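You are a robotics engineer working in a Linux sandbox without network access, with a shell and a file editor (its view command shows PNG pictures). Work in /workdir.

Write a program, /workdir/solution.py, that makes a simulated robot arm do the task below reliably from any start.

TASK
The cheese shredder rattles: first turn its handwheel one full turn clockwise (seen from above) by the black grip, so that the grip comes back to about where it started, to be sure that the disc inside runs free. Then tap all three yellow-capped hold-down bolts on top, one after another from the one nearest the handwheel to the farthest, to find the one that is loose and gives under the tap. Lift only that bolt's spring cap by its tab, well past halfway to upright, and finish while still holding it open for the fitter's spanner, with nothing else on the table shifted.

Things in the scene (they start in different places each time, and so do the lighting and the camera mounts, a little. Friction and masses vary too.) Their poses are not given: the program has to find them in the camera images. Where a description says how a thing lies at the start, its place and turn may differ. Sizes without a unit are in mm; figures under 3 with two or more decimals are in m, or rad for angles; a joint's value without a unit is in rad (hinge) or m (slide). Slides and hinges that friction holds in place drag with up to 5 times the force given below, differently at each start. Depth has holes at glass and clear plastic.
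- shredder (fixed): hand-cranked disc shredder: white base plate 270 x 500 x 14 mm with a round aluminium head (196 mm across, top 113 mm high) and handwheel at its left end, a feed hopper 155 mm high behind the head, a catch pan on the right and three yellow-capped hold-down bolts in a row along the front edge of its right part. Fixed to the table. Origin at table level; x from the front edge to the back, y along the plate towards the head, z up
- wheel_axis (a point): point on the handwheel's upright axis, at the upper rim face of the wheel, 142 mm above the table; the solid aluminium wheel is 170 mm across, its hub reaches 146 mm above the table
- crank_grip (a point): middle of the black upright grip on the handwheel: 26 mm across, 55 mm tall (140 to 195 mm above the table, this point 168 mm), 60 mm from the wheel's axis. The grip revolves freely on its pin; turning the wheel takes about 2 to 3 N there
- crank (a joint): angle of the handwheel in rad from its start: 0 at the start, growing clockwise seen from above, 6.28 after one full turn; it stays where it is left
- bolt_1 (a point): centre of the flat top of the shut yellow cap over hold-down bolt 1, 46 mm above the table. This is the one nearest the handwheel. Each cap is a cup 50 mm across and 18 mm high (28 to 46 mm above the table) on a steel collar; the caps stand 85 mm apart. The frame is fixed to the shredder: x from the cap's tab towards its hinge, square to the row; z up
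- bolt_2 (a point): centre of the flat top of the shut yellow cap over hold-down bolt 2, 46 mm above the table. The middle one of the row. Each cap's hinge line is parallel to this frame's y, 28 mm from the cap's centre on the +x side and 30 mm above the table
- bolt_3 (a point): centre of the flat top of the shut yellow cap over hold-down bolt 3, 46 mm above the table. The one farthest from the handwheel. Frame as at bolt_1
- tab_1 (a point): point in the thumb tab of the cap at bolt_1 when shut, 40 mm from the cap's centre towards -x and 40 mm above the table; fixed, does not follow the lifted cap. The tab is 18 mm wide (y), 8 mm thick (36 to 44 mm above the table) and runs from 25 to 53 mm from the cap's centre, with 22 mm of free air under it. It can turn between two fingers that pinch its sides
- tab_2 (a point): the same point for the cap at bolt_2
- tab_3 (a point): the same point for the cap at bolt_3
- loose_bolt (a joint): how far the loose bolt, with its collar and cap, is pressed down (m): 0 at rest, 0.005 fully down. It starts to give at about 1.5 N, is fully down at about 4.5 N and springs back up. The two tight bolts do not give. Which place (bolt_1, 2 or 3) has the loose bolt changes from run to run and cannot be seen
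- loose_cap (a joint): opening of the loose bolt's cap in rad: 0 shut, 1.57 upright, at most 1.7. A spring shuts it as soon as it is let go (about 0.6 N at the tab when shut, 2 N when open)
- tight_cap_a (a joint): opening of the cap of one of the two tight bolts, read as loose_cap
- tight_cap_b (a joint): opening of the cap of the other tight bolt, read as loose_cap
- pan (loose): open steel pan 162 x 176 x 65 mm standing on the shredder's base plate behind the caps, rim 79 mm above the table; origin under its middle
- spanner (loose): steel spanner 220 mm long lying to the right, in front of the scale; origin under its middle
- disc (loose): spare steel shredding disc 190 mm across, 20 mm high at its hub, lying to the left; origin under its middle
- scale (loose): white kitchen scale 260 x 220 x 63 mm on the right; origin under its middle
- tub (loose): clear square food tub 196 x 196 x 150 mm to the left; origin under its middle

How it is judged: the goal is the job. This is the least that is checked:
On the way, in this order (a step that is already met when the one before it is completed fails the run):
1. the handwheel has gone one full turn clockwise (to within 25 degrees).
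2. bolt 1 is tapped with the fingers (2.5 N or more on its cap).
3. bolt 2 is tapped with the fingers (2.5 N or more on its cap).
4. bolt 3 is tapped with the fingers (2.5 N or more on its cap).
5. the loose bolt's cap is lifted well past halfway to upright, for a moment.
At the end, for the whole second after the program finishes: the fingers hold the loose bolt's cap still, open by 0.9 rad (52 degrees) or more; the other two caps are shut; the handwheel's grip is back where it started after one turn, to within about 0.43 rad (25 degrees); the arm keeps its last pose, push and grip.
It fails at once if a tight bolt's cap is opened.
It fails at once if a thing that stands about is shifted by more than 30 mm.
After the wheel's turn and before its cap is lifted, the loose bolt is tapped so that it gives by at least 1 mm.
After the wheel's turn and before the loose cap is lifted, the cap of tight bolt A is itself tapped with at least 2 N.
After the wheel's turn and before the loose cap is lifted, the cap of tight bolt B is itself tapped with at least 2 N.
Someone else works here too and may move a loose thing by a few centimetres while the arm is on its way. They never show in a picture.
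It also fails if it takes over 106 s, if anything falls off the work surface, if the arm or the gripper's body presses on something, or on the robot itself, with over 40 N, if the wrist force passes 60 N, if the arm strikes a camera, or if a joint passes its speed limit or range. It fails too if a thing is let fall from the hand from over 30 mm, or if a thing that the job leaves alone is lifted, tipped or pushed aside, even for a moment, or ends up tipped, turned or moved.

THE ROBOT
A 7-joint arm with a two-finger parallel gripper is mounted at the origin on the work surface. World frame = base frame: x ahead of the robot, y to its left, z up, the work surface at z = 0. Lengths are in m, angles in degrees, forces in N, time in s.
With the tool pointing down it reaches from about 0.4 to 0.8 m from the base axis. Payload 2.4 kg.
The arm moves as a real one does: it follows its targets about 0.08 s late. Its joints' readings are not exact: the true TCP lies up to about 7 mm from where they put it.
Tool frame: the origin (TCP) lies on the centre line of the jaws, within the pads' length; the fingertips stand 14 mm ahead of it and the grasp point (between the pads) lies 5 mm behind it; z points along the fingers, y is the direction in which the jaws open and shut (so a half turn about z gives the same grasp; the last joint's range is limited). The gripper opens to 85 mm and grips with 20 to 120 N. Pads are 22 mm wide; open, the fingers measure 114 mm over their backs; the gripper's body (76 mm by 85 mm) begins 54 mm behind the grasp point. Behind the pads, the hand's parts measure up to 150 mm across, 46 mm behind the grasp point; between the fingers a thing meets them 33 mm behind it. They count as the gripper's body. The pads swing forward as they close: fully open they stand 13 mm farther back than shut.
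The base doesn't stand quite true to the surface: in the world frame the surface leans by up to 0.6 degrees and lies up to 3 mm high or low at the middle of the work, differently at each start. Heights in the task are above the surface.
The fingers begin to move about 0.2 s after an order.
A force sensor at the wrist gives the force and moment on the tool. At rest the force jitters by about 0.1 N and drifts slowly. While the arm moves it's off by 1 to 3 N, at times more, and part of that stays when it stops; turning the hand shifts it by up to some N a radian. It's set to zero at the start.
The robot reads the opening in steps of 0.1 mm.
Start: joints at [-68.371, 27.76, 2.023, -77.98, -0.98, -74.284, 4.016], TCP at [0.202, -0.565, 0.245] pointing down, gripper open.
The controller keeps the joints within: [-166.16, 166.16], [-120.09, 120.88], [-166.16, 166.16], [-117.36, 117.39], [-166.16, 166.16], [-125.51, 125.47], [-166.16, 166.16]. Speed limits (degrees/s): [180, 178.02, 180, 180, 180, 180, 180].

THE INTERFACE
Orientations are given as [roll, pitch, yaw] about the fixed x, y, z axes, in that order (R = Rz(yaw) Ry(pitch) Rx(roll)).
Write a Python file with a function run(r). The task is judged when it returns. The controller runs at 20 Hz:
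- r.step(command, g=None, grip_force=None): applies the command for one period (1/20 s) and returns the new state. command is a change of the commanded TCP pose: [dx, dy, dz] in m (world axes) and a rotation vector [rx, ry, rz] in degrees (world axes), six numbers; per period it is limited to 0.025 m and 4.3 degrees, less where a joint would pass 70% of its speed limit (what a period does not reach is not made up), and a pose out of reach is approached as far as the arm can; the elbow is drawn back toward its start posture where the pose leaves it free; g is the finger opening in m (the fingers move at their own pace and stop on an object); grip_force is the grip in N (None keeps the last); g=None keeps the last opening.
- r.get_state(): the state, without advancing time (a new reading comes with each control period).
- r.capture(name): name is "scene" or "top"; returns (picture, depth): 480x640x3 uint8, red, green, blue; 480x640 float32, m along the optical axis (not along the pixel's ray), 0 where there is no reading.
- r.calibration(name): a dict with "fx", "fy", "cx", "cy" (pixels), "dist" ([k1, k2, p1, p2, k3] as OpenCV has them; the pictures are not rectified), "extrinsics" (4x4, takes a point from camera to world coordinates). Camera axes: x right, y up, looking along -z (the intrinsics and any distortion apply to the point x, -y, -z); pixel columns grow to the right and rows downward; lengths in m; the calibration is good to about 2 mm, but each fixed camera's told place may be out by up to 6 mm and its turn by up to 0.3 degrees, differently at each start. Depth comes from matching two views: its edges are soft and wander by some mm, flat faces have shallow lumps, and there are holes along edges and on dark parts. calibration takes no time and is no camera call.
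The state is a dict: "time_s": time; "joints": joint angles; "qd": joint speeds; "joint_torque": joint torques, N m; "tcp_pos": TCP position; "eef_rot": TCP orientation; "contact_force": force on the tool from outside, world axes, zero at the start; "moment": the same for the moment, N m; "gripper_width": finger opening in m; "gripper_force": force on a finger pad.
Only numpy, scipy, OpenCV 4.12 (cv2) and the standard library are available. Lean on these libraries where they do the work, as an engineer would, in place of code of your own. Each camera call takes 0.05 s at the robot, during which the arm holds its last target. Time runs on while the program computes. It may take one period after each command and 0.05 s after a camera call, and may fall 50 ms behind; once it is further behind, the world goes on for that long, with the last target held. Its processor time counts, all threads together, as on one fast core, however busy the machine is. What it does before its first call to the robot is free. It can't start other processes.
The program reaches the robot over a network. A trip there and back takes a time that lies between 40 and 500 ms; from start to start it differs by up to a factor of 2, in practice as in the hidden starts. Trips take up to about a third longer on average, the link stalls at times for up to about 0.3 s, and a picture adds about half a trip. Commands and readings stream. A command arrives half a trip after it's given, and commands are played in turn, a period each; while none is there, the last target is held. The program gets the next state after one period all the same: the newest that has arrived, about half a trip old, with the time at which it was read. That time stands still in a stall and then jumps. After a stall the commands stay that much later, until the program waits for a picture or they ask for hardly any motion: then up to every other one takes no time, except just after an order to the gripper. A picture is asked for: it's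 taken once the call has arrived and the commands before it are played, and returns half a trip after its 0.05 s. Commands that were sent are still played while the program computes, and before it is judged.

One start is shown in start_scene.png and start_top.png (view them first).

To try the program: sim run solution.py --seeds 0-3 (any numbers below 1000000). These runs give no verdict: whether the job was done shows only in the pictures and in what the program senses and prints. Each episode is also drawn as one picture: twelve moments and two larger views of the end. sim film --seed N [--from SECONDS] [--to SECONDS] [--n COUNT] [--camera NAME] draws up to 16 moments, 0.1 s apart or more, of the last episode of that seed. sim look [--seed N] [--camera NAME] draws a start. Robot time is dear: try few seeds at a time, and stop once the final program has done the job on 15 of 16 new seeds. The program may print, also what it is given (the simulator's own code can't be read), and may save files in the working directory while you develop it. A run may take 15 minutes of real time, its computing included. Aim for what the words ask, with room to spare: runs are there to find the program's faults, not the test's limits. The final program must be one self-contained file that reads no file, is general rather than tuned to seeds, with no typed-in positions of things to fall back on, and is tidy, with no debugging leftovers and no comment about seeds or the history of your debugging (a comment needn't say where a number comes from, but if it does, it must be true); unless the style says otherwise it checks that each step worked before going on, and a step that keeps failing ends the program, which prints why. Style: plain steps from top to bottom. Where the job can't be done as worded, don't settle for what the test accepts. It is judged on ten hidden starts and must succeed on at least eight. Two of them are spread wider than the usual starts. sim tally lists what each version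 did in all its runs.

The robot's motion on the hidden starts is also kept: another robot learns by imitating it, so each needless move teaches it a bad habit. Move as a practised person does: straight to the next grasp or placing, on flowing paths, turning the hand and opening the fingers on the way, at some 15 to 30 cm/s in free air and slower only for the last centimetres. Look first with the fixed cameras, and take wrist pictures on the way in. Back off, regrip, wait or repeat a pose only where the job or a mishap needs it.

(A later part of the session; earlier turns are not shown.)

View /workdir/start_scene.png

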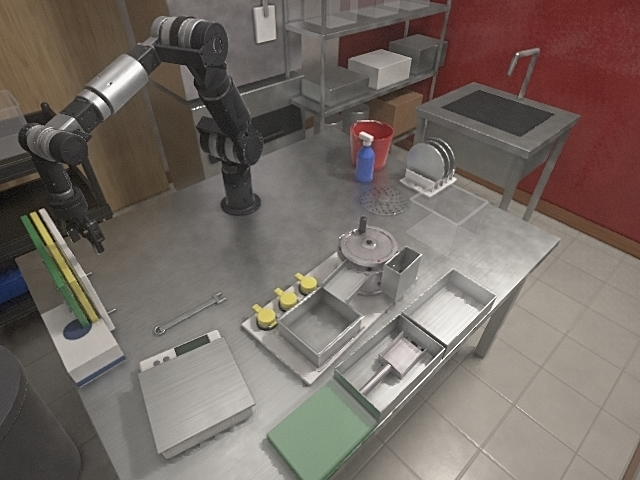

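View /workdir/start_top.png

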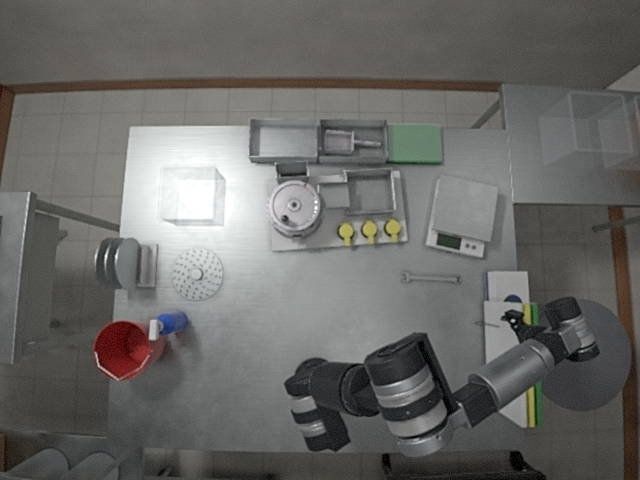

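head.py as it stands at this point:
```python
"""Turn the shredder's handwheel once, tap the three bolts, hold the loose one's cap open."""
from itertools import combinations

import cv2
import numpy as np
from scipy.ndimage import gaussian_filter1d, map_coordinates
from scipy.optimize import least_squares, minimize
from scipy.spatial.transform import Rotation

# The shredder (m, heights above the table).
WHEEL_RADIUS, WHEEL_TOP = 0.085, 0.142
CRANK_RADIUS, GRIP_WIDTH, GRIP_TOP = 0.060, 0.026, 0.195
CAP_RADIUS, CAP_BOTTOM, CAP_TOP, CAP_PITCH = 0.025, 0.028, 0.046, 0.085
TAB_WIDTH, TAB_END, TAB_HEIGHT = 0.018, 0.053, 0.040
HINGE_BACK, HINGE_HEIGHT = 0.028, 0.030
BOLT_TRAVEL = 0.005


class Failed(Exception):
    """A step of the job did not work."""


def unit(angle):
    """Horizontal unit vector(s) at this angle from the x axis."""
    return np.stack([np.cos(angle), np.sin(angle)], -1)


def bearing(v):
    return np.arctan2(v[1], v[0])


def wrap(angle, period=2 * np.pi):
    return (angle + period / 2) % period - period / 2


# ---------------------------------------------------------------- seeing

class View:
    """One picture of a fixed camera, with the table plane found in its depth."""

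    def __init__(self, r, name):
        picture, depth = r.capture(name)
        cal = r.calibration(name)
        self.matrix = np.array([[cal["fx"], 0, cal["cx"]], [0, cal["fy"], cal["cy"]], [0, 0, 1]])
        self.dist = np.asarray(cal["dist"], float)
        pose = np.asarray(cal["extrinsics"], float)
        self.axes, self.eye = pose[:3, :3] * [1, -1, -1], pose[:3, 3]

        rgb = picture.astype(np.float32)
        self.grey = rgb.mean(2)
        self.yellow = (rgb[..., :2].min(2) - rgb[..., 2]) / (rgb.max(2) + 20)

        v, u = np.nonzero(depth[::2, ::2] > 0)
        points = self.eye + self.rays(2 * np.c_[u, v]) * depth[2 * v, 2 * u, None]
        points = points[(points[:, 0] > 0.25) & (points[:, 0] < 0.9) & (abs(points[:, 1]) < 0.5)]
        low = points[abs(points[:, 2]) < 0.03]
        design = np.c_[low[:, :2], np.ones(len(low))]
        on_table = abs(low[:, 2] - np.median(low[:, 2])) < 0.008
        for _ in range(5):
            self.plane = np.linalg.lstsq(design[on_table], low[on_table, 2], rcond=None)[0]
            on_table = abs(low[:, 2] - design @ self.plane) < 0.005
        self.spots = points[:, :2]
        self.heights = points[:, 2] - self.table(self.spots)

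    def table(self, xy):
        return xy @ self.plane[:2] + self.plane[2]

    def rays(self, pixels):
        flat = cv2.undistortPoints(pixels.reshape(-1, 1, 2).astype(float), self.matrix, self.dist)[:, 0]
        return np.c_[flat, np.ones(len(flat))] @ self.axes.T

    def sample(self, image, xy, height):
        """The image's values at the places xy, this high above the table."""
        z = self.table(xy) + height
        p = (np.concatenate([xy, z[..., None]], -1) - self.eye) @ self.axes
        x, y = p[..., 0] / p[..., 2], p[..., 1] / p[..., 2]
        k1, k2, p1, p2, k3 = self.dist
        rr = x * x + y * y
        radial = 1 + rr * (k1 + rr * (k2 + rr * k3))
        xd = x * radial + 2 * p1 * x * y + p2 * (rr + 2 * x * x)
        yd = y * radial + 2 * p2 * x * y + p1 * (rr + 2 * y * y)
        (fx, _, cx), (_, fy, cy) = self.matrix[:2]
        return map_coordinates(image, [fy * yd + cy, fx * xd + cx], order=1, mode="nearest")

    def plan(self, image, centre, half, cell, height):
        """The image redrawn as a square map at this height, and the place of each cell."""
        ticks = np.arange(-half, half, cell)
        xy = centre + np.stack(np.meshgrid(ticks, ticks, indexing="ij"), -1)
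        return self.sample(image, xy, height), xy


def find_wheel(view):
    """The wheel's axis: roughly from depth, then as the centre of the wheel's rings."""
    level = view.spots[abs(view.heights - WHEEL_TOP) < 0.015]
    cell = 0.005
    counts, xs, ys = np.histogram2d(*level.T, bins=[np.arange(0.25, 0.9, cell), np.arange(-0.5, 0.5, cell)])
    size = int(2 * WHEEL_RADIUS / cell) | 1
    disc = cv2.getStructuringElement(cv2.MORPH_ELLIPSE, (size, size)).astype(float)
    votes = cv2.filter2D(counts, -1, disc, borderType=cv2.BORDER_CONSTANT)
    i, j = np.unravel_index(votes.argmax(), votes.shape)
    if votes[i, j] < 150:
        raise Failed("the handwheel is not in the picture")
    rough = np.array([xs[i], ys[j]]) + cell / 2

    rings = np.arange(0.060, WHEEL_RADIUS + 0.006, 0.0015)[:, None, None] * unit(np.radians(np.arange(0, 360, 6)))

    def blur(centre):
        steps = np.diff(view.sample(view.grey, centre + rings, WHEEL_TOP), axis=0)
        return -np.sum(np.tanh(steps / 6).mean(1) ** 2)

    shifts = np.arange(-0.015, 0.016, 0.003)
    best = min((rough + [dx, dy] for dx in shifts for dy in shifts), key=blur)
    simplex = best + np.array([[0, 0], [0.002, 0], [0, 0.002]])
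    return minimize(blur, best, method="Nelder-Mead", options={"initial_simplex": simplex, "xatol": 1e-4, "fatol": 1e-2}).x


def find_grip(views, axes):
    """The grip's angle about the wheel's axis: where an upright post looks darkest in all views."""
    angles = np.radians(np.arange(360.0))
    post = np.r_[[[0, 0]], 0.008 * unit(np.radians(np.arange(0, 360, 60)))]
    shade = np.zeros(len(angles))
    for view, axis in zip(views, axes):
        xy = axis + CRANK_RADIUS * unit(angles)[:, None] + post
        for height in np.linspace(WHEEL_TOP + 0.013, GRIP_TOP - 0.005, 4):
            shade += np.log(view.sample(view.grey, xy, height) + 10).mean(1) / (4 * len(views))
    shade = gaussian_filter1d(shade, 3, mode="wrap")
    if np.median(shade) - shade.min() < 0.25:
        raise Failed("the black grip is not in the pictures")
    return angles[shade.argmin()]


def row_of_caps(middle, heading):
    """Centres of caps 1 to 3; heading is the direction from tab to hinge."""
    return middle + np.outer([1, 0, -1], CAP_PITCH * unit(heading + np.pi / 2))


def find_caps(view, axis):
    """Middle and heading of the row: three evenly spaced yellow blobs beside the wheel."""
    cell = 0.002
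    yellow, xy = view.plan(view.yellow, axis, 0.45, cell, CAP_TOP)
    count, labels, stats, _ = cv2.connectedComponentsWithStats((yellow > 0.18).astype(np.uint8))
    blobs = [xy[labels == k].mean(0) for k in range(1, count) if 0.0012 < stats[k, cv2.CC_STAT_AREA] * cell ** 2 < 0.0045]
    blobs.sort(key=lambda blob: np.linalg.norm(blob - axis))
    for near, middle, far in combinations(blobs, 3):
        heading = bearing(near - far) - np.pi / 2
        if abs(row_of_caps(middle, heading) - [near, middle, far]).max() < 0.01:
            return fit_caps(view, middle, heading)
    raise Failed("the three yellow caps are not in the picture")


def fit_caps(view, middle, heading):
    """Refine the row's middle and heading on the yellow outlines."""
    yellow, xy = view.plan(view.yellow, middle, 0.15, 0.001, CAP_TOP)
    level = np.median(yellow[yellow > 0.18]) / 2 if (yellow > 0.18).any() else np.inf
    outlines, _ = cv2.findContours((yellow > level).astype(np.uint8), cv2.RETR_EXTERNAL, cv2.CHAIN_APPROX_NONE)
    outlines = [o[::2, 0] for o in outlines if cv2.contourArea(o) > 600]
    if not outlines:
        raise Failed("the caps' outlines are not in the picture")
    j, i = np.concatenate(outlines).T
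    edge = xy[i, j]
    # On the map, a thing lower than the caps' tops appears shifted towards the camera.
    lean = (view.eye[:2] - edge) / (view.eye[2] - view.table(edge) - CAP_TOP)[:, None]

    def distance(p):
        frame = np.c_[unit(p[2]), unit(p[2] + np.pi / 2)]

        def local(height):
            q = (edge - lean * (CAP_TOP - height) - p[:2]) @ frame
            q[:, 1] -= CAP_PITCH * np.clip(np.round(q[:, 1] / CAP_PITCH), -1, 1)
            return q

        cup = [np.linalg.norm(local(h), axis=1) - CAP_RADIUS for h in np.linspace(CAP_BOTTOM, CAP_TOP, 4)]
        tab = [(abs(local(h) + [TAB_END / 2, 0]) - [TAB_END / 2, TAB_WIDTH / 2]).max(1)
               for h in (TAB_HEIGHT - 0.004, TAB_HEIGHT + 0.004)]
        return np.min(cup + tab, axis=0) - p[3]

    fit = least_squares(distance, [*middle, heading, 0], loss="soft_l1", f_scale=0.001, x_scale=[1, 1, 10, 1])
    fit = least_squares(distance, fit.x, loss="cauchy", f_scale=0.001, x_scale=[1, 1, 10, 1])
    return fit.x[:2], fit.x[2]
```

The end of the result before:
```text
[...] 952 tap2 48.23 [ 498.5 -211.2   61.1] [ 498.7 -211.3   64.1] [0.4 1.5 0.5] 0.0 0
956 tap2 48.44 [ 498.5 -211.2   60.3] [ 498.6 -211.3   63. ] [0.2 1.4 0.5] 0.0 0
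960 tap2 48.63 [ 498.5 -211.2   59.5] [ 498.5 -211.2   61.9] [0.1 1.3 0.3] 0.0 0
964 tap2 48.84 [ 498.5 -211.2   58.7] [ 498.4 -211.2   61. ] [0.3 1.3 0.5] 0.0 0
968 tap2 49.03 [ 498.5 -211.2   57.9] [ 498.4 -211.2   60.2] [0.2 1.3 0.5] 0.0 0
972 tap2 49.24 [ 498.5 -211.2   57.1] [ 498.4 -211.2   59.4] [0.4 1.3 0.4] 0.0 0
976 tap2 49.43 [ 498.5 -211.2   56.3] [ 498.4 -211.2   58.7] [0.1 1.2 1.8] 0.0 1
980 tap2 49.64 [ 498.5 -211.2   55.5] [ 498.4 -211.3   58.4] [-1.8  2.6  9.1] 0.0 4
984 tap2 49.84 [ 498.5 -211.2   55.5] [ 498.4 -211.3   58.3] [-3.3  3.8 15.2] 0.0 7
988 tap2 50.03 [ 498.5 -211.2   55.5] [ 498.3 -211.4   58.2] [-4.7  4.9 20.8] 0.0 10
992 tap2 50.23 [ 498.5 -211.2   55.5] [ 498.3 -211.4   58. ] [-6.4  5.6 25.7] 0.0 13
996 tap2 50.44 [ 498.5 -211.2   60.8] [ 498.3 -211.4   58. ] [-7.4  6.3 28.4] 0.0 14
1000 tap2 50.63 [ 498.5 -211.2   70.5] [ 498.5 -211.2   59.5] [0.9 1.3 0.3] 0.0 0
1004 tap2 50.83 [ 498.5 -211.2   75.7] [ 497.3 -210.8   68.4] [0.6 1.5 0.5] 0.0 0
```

```bash
cd /workdir; cat > a2.py <<'E'
import pickle,glob,numpy as np
from head import *
np.set_printoptions(precision=2,suppress=True,linewidth=200)
for f in glob.glob('data/e1*'):
    L,D=pickle.load(open(f,'rb'))
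    T=[s for t,P,s in L if t=='turn'][15:]
    F=np.array([s['contact_force'] for s in T]);M=np.array([s['moment'] for s in T]);p=np.array([s['tcp_pos'] for s in T])
    A=np.c_[F[:,1],-F[:,0],np.ones(len(F))]; c=np.linalg.lstsq(A,M[:,2],rcond=None)[0]
    cc=least_squares(lambda c:np.linalg.norm(p[:,:2]-c,axis=1)-.06,D['c'])
    print(f,'off',c*1e3,(M[:,2]-A@c).std(),'radial dir',unit(D['g']),'circle-cam',(cc.x-(D['ax']+D['ax2'])/2)*1e3,cc.fun.std()*1e3,T[100]['eef_rot'])
    print(np.array([[s['gripper_force'],s['contact_force'][2]] for t,P,s in L if t=='tap0'][30:70]).T)
    print([ (t,s['joints'].round(0)) for t,P,s in L[300::400]])
d=pickle.load(open(sorted(glob.glob('data/g_*'))[1],'rb'))
class R:
    def capture(s,n): return d[n]
    def calibration(s,n): return d[n+'_cal']
a=View(R(),'top');ax=find_wheel(a);m,h=find_caps(a,ax);q=(a.spots-row_of_caps(m,h)[0])@np.c_[unit(h),unit(h+np.pi/2)]*1e3
ys=np.arange(120,-240,-15);print('   ',ys)
for x in range(100,-30,-10): print('%3d'%x,np.array([max(list(a.heights[(abs(q[:,0]-x)<5)&(abs(q[:,1]-y)<8)]*1e3)+[0]) for y in ys]).astype(int))
E
python3 a2.py
```

```text
data/e1_498.pkl off [ 1.21 -0.49 23.66] 0.009164602775822511 radial dir [ 0.95 -0.31] circle-cam [0.91 1.13] 0.08085796344466116 [179.89   0.08  71.86]
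[[ 0.    0.    0.    0.    0.    0.    0.    0.    0.    0.    0.    0.64  0.81  0.86  0.92  0.96  1.04  1.08  1.16  1.2   1.28  1.34  1.4   1.46  1.52  1.58  1.64  1.7   1.76  1.82  1.87  1.92
   1.96  2.05  2.1   2.16  2.19  2.75  4.21  5.05]
 [ 0.33  0.18  0.32  0.48  0.2   0.38  0.24  0.41  0.31  0.32  0.32  1.33  1.83  2.18  2.16  2.12  2.25  2.53  2.7   2.88  2.88  3.14  3.17  3.24  3.4   3.52  3.55  3.7   3.85  3.84  3.98  4.21
   4.32  4.36  4.47  4.74  4.77  5.87  8.78 10.38]]
[('turn', array([ 14.,  24.,  -1., -94.,   1., -61., -60.])), ('tap0', array([   7.,   28.,  -10., -110.,    7.,  -43.,  -21.]))]
data/e1_588.pkl off [-4.46  0.51  9.01] 0.008964254309600263 radial dir [0.22 0.97] circle-cam [4.09 2.14] 0.12615247115714087 [-179.83   -0.36  -12.87]
[[0.   0.   0.   0.   0.   0.   0.   0.   0.   0.   0.   0.   0.   0.   0.   0.   0.   0.   0.   0.   0.   0.   0.   0.   0.   0.   0.   0.   0.   0.   0.   0.   0.   0.   0.   0.   0.   0.   0.
  0.  ]
 [0.28 0.25 0.28 0.17 0.17 0.29 0.17 0.16 0.18 0.29 0.29 0.07 0.12 0.26 0.29 0.25 0.21 0.34 0.24 0.21 0.37 0.26 0.27 0.29 0.31 0.32 0.28 0.19 0.19 0.2  0.17 0.3  0.3  0.37 0.35 0.31 0.32 0.39 0.3
  0.32]]
[('turn', array([ 20.,  39.,   5., -68.,  -3., -73.,  37.])), ('tap0', array([   9.,   29.,   -4., -106.,    2.,  -46.,    7.])), ('tap2', array([ -11.,   32.,   -3., -104.,    3.,  -45.,  -13.]))]
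    [ 120  105   90   75   60   45   30   15    0  -15  -30  -45  -60  -75  -90 -105 -120 -135 -150 -165 -180 -195 -210 -225]
100 [138 140 132 115 105  98  97  98  92  88  19  17  16  18  24  21  17  15  16  68  57  14  12  14]
 90 [142 141 131 117 103 101 101  95  92  88  25  19  18  19  26  24  20  17  15  53  53  16  18  12]
 80 [138 142 143 109 101 101  98  97  96  95  68  27  26  32  34  29  19  17  16  56  54  22  14  16]
 70 [142 144 138 116 107 103 102  65  92  92   0   0   0   0  62   0  30  35  31  63  49  19  16   8]
 60 [139 139 136  39  16  14  13  20  57  67  61  57  60  66  53  57  61  70  64  58  18  16  13   5]
 50 [138 138 123  30  13  13  15  14  20  14  14  16  20  16  19  17  17  18  19  23  19  12  10   4]
 40 [140 140 109  25  10  10   9  12  13  14  17  17  19  16  23  17   8  14  17  17  15  15   9   8]
 30 [141 137  92  12  11  10  10  14  21  24  13  14  19  37  39  28   8  13  16  26  26  20  13   9]
 20 [142 133  16  16  15  11  18  33  40  38  18  17  34  42  48  38  15  19  30  45  42  37  23  12]
 10 [124 106   6  17  16  12  27  46  46  45  26  22  37  44  49  39  22  15  39  47  49  41  16  15]
  0 [85 11 12 14 13 17 36 44 50 49 32 18 46 47 51 44 26 19 45 46 44 42 19 20]
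-10 [16 14 14 19 20 20 34 49 47 41 20 14 43 44 45 45 33 20 48 44 43 42 21 13]
-20 [18 12 16 16 21 15 15 39 42 35 21 19 35 43 51 40 19 15 33 46 37 28 13 13]
```

```bash
cd /workdir; python3 - <<'E'
s=open('head.py').read()
s=s.replace("BOLT_TRAVEL = 0.005\n",'''
# The hand (m, N).
TIP_AHEAD, PAD_WIDTH = 0.014, 0.022
LIGHT_GRIP, FIRM_GRIP = 20, 40

# How the job is done (m, rad, s, N).
PERIOD = 0.05
SPEED, ACCELERATION, TURN_RATE = 0.28, 0.8, np.radians(70)
CRUISE_HEIGHT = 0.260       # TCP height that clears the grip
TURN_TIME = 4.0
TAP_FORCE = 3.5             # a tap ends once this is felt
TAP_OVERRUN = 0.0013        # how far a tap runs on before that feeling arrives
PINCH_RADIUS = 0.043        # where the tab is pinched, from the cap's centre
PINCH_AHEAD = 0.006         # the same point on the pads, ahead of the TCP
CAP_OPENING = 1.25
FORCE_LIMIT = 45
TRIES = 3
''')
s+='''

def look(r):
    """Wheel axis, grip angle, caps (from the axis), their heading, and the table's height function."""
    for attempt in range(TRIES):
        top, scene = views = View(r, "top"), View(r, "scene")
        try:
            axes = [find_wheel(view) for view in views]
            if np.linalg.norm(axes[0] - axes[1]) > 0.025:
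                raise Failed("the cameras disagree about the handwheel")
            grip_angle = find_grip(views, axes)
            middle, heading = find_caps(top, axes[0])
        except Failed:
            if attempt == TRIES - 1:
                raise
            continue
        caps = row_of_caps(middle, heading) - axes[0]
        return np.mean(axes, 0), grip_angle, caps, heading, lambda xy: (top.table(xy) + scene.table(xy)) / 2


# ---------------------------------------------------------------- moving

def hand(yaw, lean=0.0):
    """The hand pointing down; lean tips its wrist forward, about the jaws' direction."""
    return Rotation.from_euler("xyz", [np.pi, lean, yaw])


def ease(u):
    u = np.clip(u, 0, 1)
    return u * u * (3 - 2 * u)


def rounded(points, radius):
    """A dense path along the points with its corners rounded off."""
    u = np.linspace(0, 1, 60, endpoint=False)[:, None]
    path, start = [], points[0]
    for before, corner, after in zip(points, points[1:], points[2:]):
        a, b = (corner + (p - corner) * min(0.48, radius / np.linalg.norm(p - corner)) for p in (before, after))
        path += [start + u * (a - start), (1 - u) ** 2 * a + 2 * u * (1 - u) * corner + u ** 2 * b]
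        start = b
    return np.vstack(path + [start + u * (points[-1] - start), points[-1]])


class Arm:
    """Keeps the commanded pose, the readings so far, and how late they come."""

    def __init__(self, r):
        self.r = r
        self.state = r.get_state()
        self.pos = np.array(self.state["tcp_pos"], float)
        self.rot = Rotation.from_euler("xyz", self.state["eef_rot"], degrees=True)
        self.sent, self.readings = [self.pos], [self.state]
        self.lag = 0.6

    def step(self, pos=None, rot=None, g=None, grip_force=None):
        pos = self.pos if pos is None else np.array(pos, float)
        rot = self.rot if rot is None else rot
        command = np.r_[pos - self.pos, (rot * self.rot.inv()).as_rotvec(degrees=True)]
        self.state = self.r.step(command, g=g, grip_force=grip_force)
        self.pos, self.rot = pos, rot
        self.sent.append(pos)
        if self.state["time_s"] > self.readings[-1]["time_s"]:
            seen, earlier = self.state["tcp_pos"], self.readings[-1]["tcp_pos"]
            if np.linalg.norm(seen - earlier) > 0.003:
                behind = np.linalg.norm(np.array(self.sent[:-30:-1]) - seen, axis=1).argmin()
                self.lag += 0.3 * ((behind + 1) * PERIOD - self.lag)
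            self.readings.append(self.state)
        if np.linalg.norm(self.state["contact_force"]) > FORCE_LIMIT:
            raise Failed("the hand presses on something too hard")

    def wait(self, seconds):
        for _ in range(round(seconds / PERIOD)):
            self.step()

    def move(self, *points, rot=None, radius=0.06, g=None, g_after=0.0, end_speed=0.0):
        """Flow through the points, turning the hand to rot and, g_after metres on, setting the fingers to g."""
        path = rounded(np.array([self.pos, *points], float), radius)
        steps = np.linalg.norm(np.diff(path, axis=0), axis=1)
        s = np.r_[0, np.cumsum(steps)]
        start = self.rot
        turn = np.zeros(3) if rot is None else (rot * start.inv()).as_rotvec()
        turned = ease(s / (0.9 * s[-1]))

        bend = np.linalg.norm(np.gradient(np.gradient(path, s, axis=0), s, axis=0), axis=1)
        twist = np.linalg.norm(turn) * np.gradient(turned, s)
        limit = np.minimum(np.sqrt(ACCELERATION / (bend + 1e-9)), TURN_RATE / (twist + 1e-9))
        limit = np.minimum(limit, np.minimum(SPEED, 0.03 + 4 * (s[-1] - s)))
        limit[0], limit[-1] = 0.02, end_speed
        speed = np.sqrt((limit ** 2 + 2 * ACCELERATION * abs(s[:, None] - s)).min(1))
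        time = np.r_[0, np.cumsum(2 * steps / (speed[1:] + speed[:-1]))]

        for t in np.linspace(0, time[-1], int(time[-1] / PERIOD) + 2)[1:]:
            self.step([np.interp(t, time, column) for column in path.T],
                      Rotation.from_rotvec(turn * np.interp(t, time, turned)) * start,
                      g=g if np.interp(t, time, s) >= g_after else None)

    def pinch(self, width):
        """Close on a thing of this width and say whether it is held. The hand gives way along the jaws."""
        self.step(g=0.0, grip_force=LIGHT_GRIP)
        for _ in range(round((self.lag + 2.0) / PERIOD)):
            self.step()
            if self.state["gripper_force"] > 0.8 * LIGHT_GRIP or self.state["gripper_width"] < 0.005:
                if abs(self.state["gripper_width"] - self.readings[-2]["gripper_width"]) < 0.0003:
                    break
        return self.holds(width)

    def holds(self, width):
        return abs(self.state["gripper_width"] - width) < 0.003 and self.state["gripper_force"] > LIGHT_GRIP / 3

    def give_along_jaws(self):
        """The shift by which the held thing has drawn the hand off its target."""
        jaws = self.rot.apply([0, 1, 0])
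        return jaws * (jaws @ (self.state["tcp_pos"] - self.pos))


# ---------------------------------------------------------------- the job

def take_grip(arm, axis, angle, table):
    """Take the grip from above with the jaws along the crank's radius."""
    place = axis + CRANK_RADIUS * unit(angle)
    height = table(place) + GRIP_TOP - 0.030 + TIP_AHEAD
    opening = GRIP_WIDTH + 0.038
    arm.move([*place, table(place) + CRUISE_HEIGHT], [*place, height],
             rot=hand(wrap(angle + np.pi / 2, np.pi)), g=opening)
    for _ in range(TRIES):
        since = len(arm.readings)
        if arm.pinch(GRIP_WIDTH):
            return
        # Caught at the pads' edge, the grip pushes the hand away from itself.
        sideways = unit(angle + np.pi / 2)
        pushes = np.array([s["contact_force"][:2] @ sideways for s in arm.readings[since:]])
        pushes -= pushes[0]
        place = place - np.sign(pushes[abs(pushes).argmax()]) * 0.4 * PAD_WIDTH * sideways
        arm.step(g=opening)
        arm.wait(0.7)
        arm.move([*place, height])
    raise Failed("the fingers did not get hold of the grip")


def turn_wheel(arm, angle, table):
    """Lead the grip once round and let go. Returns the wheel's axis as the arm feels it."""
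    start, shift = arm.pos, arm.give_along_jaws()[:2]
    centre = start[:2] - CRANK_RADIUS * unit(angle)
    guess = felt = centre + shift
    first = len(arm.readings) - 1
    count = round(TURN_TIME / PERIOD)
    ramp = np.minimum(np.arange(1, count + 1), np.arange(count, 0, -1))
    pace = np.minimum(ramp, 0.5 / PERIOD)
    for swept in 2 * np.pi * np.cumsum(pace) / pace.sum():
        # The grip forces the hand onto the true circle, so the hand's track shows its centre.
        track = np.array([s["tcp_pos"][:2] for s in arm.readings[first:]]) - felt
        radii = np.linalg.norm(track, axis=1)
        felt = felt + np.linalg.lstsq(np.r_[track / radii[:, None], 0.3 * np.eye(2)],
                                      np.r_[radii - CRANK_RADIUS, 0.3 * (guess - felt)], rcond=None)[0]
        centre = centre + 0.25 * (felt - centre)
        place = centre + CRANK_RADIUS * unit(angle - swept)
        arm.step([*place, start[2] + table(place) - table(start[:2])], grip_force=FIRM_GRIP)
        if not arm.holds(GRIP_WIDTH):
            raise Failed("the grip slipped out of the fingers")
    held = arm.readings[first:]
    arm.step(g=GRIP_WIDTH + 0.030)
    arm.wait(0.3)

    # The wheel's drag acts at the grip, so its moment tells how far off centre the grip sat in the pads.
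    force = np.array([s["contact_force"] for s in held])
    moment = np.array([s["moment"][2] for s in held])
    lever = np.linalg.lstsq(np.c_[force[:, 1], -force[:, 0], np.ones(len(held))], moment, rcond=None)[0][:2]
    along_pads = unit(angle + np.pi / 2)
    off_centre = along_pads * np.clip(lever @ along_pads, -PAD_WIDTH / 2, PAD_WIDTH / 2)

    track = np.array([s["tcp_pos"][:2] for s in arm.readings[first:]]) - felt
    bearings = np.unwrap(bearing(track.T))
    if bearings[0] - bearings[-1] < 2 * np.pi - 2 * np.pi * arm.lag / TURN_TIME - 0.2:
        raise Failed("the handwheel did not go all the way round")
    return felt + off_centre


def tap(arm, route, place, height, doubt, rot):
    """Tap a cap expected at this TCP height. Returns the height found and how far the bolt gave."""
    arm.move(*route, [*place, height + doubt], rot=rot, g=0.002, g_after=0.04, end_speed=0.005)
    since = len(arm.readings) - 1
    while 2 * arm.state["gripper_force"] < TAP_FORCE:
        if arm.pos[2] < height - doubt - 0.012:
            raise Failed("the fingers found no cap to tap")
        speed = min(TAP_OVERRUN / arm.lag, 0.010)
        arm.step(arm.pos - [0, 0, speed * PERIOD])
    touching = [s["tcp_pos"][2] for s in arm.readings[since:] if s["gripper_force"] > 0.2]
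    return touching[0], touching[0] - touching[-1]


def tap_bolts(arm, caps, heading, rot, table):
    """Tap bolts 1, 2, 3. Returns the loose bolt's index and the table's height under it, as felt."""
    tip = TIP_AHEAD * -rot.apply([0, 0, 1])[2] + PAD_WIDTH / 2 * abs(rot.apply([1, 0, 0])[2])
    error, doubt = 0.0, 0.009
    grounds, gives = [], []
    for k, cap in enumerate(caps):
        place = cap - 0.004 * unit(heading)
        height = table(cap) + error + CAP_TOP + tip
        over = table(cap) + CRUISE_HEIGHT if k == 0 else height + 0.022
        found, give = tap(arm, [[*arm.pos[:2], over], [*place, over]], place, height, doubt, rot)
        print(f"bolt {k + 1} gives {give * 1000:.1f} mm")
        grounds.append(found - CAP_TOP - tip)
        gives.append(give)
        error, doubt = grounds[-1] - table(cap), 0.0015
    soft = np.flatnonzero(np.array(gives) > 0.0012)
    if len(soft) != 1:
        raise Failed("the taps did not single out one loose bolt")
    return soft[0], grounds[soft[0]]


def take_tab(arm, cap, heading, ground):
    """Pinch the sides of this cap's tab."""
    target = np.r_[cap - PINCH_RADIUS * unit(heading), ground + TAB_HEIGHT] - arm.rot.apply([0, 0, PINCH_AHEAD])
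    opening = TAB_WIDTH + 0.024
    over = target[2] + 0.038
    arm.move([*arm.pos[:2], over], [*target[:2], over], target, g=opening)
    for _ in range(TRIES):
        if arm.pinch(TAB_WIDTH):
            return
        # Too wide means the pads are on the cup, too narrow that they are off the tab's end.
        inward = -0.005 if arm.state["gripper_width"] > TAB_WIDTH else 0.007
        arm.step(g=opening)
        arm.wait(0.6)
        arm.move(arm.pos + np.r_[inward * unit(heading), 0])
    raise Failed("the fingers did not get hold of the tab")


def lift_cap(arm, heading):
    """Swing the tab up about the hinge, letting it turn between the pads, and keep it there."""
    hinge_line = np.r_[unit(heading + np.pi / 2), 0]
    lever = np.r_[-(PINCH_RADIUS + HINGE_BACK) * unit(heading), TAB_HEIGHT - HINGE_HEIGHT]
    hinge, shift = arm.pos - lever, arm.give_along_jaws()
    for u in np.linspace(0, 1, round(1.5 / PERIOD) + 1)[1:]:
        swing = Rotation.from_rotvec(CAP_OPENING * ease(u) * hinge_line)
        arm.step(hinge + shift * ease(4 * u) + swing.apply(lever))
    arm.wait(arm.lag + 0.3)
    if not arm.holds(TAB_WIDTH):
        raise Failed("the tab slipped out of the fingers")
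    if np.linalg.norm(arm.state["tcp_pos"] - arm.pos) > 0.008:
        raise Failed("the cap did not come all the way up")


def run(r):
    try:
        axis, grip_angle, caps, heading, table = look(r)
        arm = Arm(r)

        take_grip(arm, axis, grip_angle, table)
        axis = turn_wheel(arm, grip_angle, table)
        caps = axis + caps

        # Close to the base the elbow runs out of bend; leaning the wrist outward gives it room.
        nearest = np.linalg.norm(caps - PINCH_RADIUS * unit(heading), axis=1).min()
        lean = np.clip((0.42 - nearest) / 0.25, 0, 0.25)
        loose, ground = tap_bolts(arm, caps, heading, hand(heading, lean), table)

        take_tab(arm, caps[loose], heading, ground)
        lift_cap(arm, heading)
        print(f"bolt {loose + 1} is the loose one; its cap is held open")
    except Failed as reason:
        print("stopped:", reason)
'''
open('solution.py','w').write(s)
E
cat > mk.sh <<'E'
# logging wrapper round solution.py
cat solution.py > dbg.py; cat >> dbg.py <<'X'

import pickle, os, sys
_run=run
class _R:
    def __init__(s,r): s.r=r; s.L=[]; s.D={}
    def get_state(s): return s.r.get_state()
    def capture(s,n): s.D[n]=s.r.capture(n); return s.D[n]
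    def calibration(s,n): s.D[n+'_cal']=s.r.calibration(n); return s.D[n+'_cal']
    def step(s,c,**k):
        st=s.r.step(c,**k); f=sys._getframe(1); a=f.f_locals['self']; names=[]
        while f.f_code.co_name!='run': names.append(f.f_code.co_name); f=f.f_back
        s.D['loc']={k:v for k,v in f.f_locals.items() if k in('axis','caps','heading','grip_angle','lean','loose','ground')}
        s.L.append(('/'.join(names[:0:-1]),a.pos+c[:3],st,a.lag)); return st
def run(r):
    R=_R(r); _run(R)
    for i in range(20): R.L.append(('end',R.L[-1][1],r.step([0]*6),0))
    R.D['end']=r.capture('scene')
    n='data/r_%d_%d.pkl'%tuple(R.D['loc']['axis']*1e3); print(n)
    pickle.dump((R.L,R.D),open(n,'wb'))
X
E
cat > a3.py <<'E'
import pickle,sys,numpy as np
np.set_printoptions(precision=1,suppress=True,linewidth=200)
L,D=pickle.load(open(sys.argv[1],'rb')); print(D['loc'])
pat=sys.argv[3] if len(sys.argv)>3 else ''
for i,(t,P,s,lag) in enumerate(L):
    if i%int(sys.argv[2])==0 and any(p in t for p in pat.split(',')): print(i,t[-16:],'%.2f'%s['time_s'],P[:3]*1e3,s['tcp_pos']*1e3,s['contact_force'],'%.1f %.1f %.2f'%(s['gripper_width']*1e3,s['gripper_force'],lag))
E
sh mk.sh; sim run dbg.py --seeds 2-3
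```

```text
seed 2: ran (28.97 s, 0.12 s of it while the program computed)
  peaks (forces smoothed over 0.04 s; joint_speed as a share of its limit): {'wrist_N': 17.98, 'joint_speed': 0.52}
  printed:
    bolt 1 gives 0.1 mm
    bolt 2 gives 3.4 mm
    bolt 3 gives 0.1 mm
    bolt 2 is the loose one; its cap is held open
    data/r_564_127.pkl
seed 3: ran (26.11 s, 0.18 s of it while the program computed)
  peaks (forces smoothed over 0.04 s; joint_speed as a share of its limit): {'wrist_N': 20.86, 'joint_speed': 0.39}
  printed:
    bolt 1 gives 3.4 mm
    bolt 2 gives 0.1 mm
    bolt 3 gives 0.1 mm
    bolt 1 is the loose one; its cap is held open
    data/r_549_37.pkl
seed 2 drawn, picture: /workdir/pics/film_10_2.png
seed 3 drawn, picture: /workdir/pics/film_10_3.png
2 run
```

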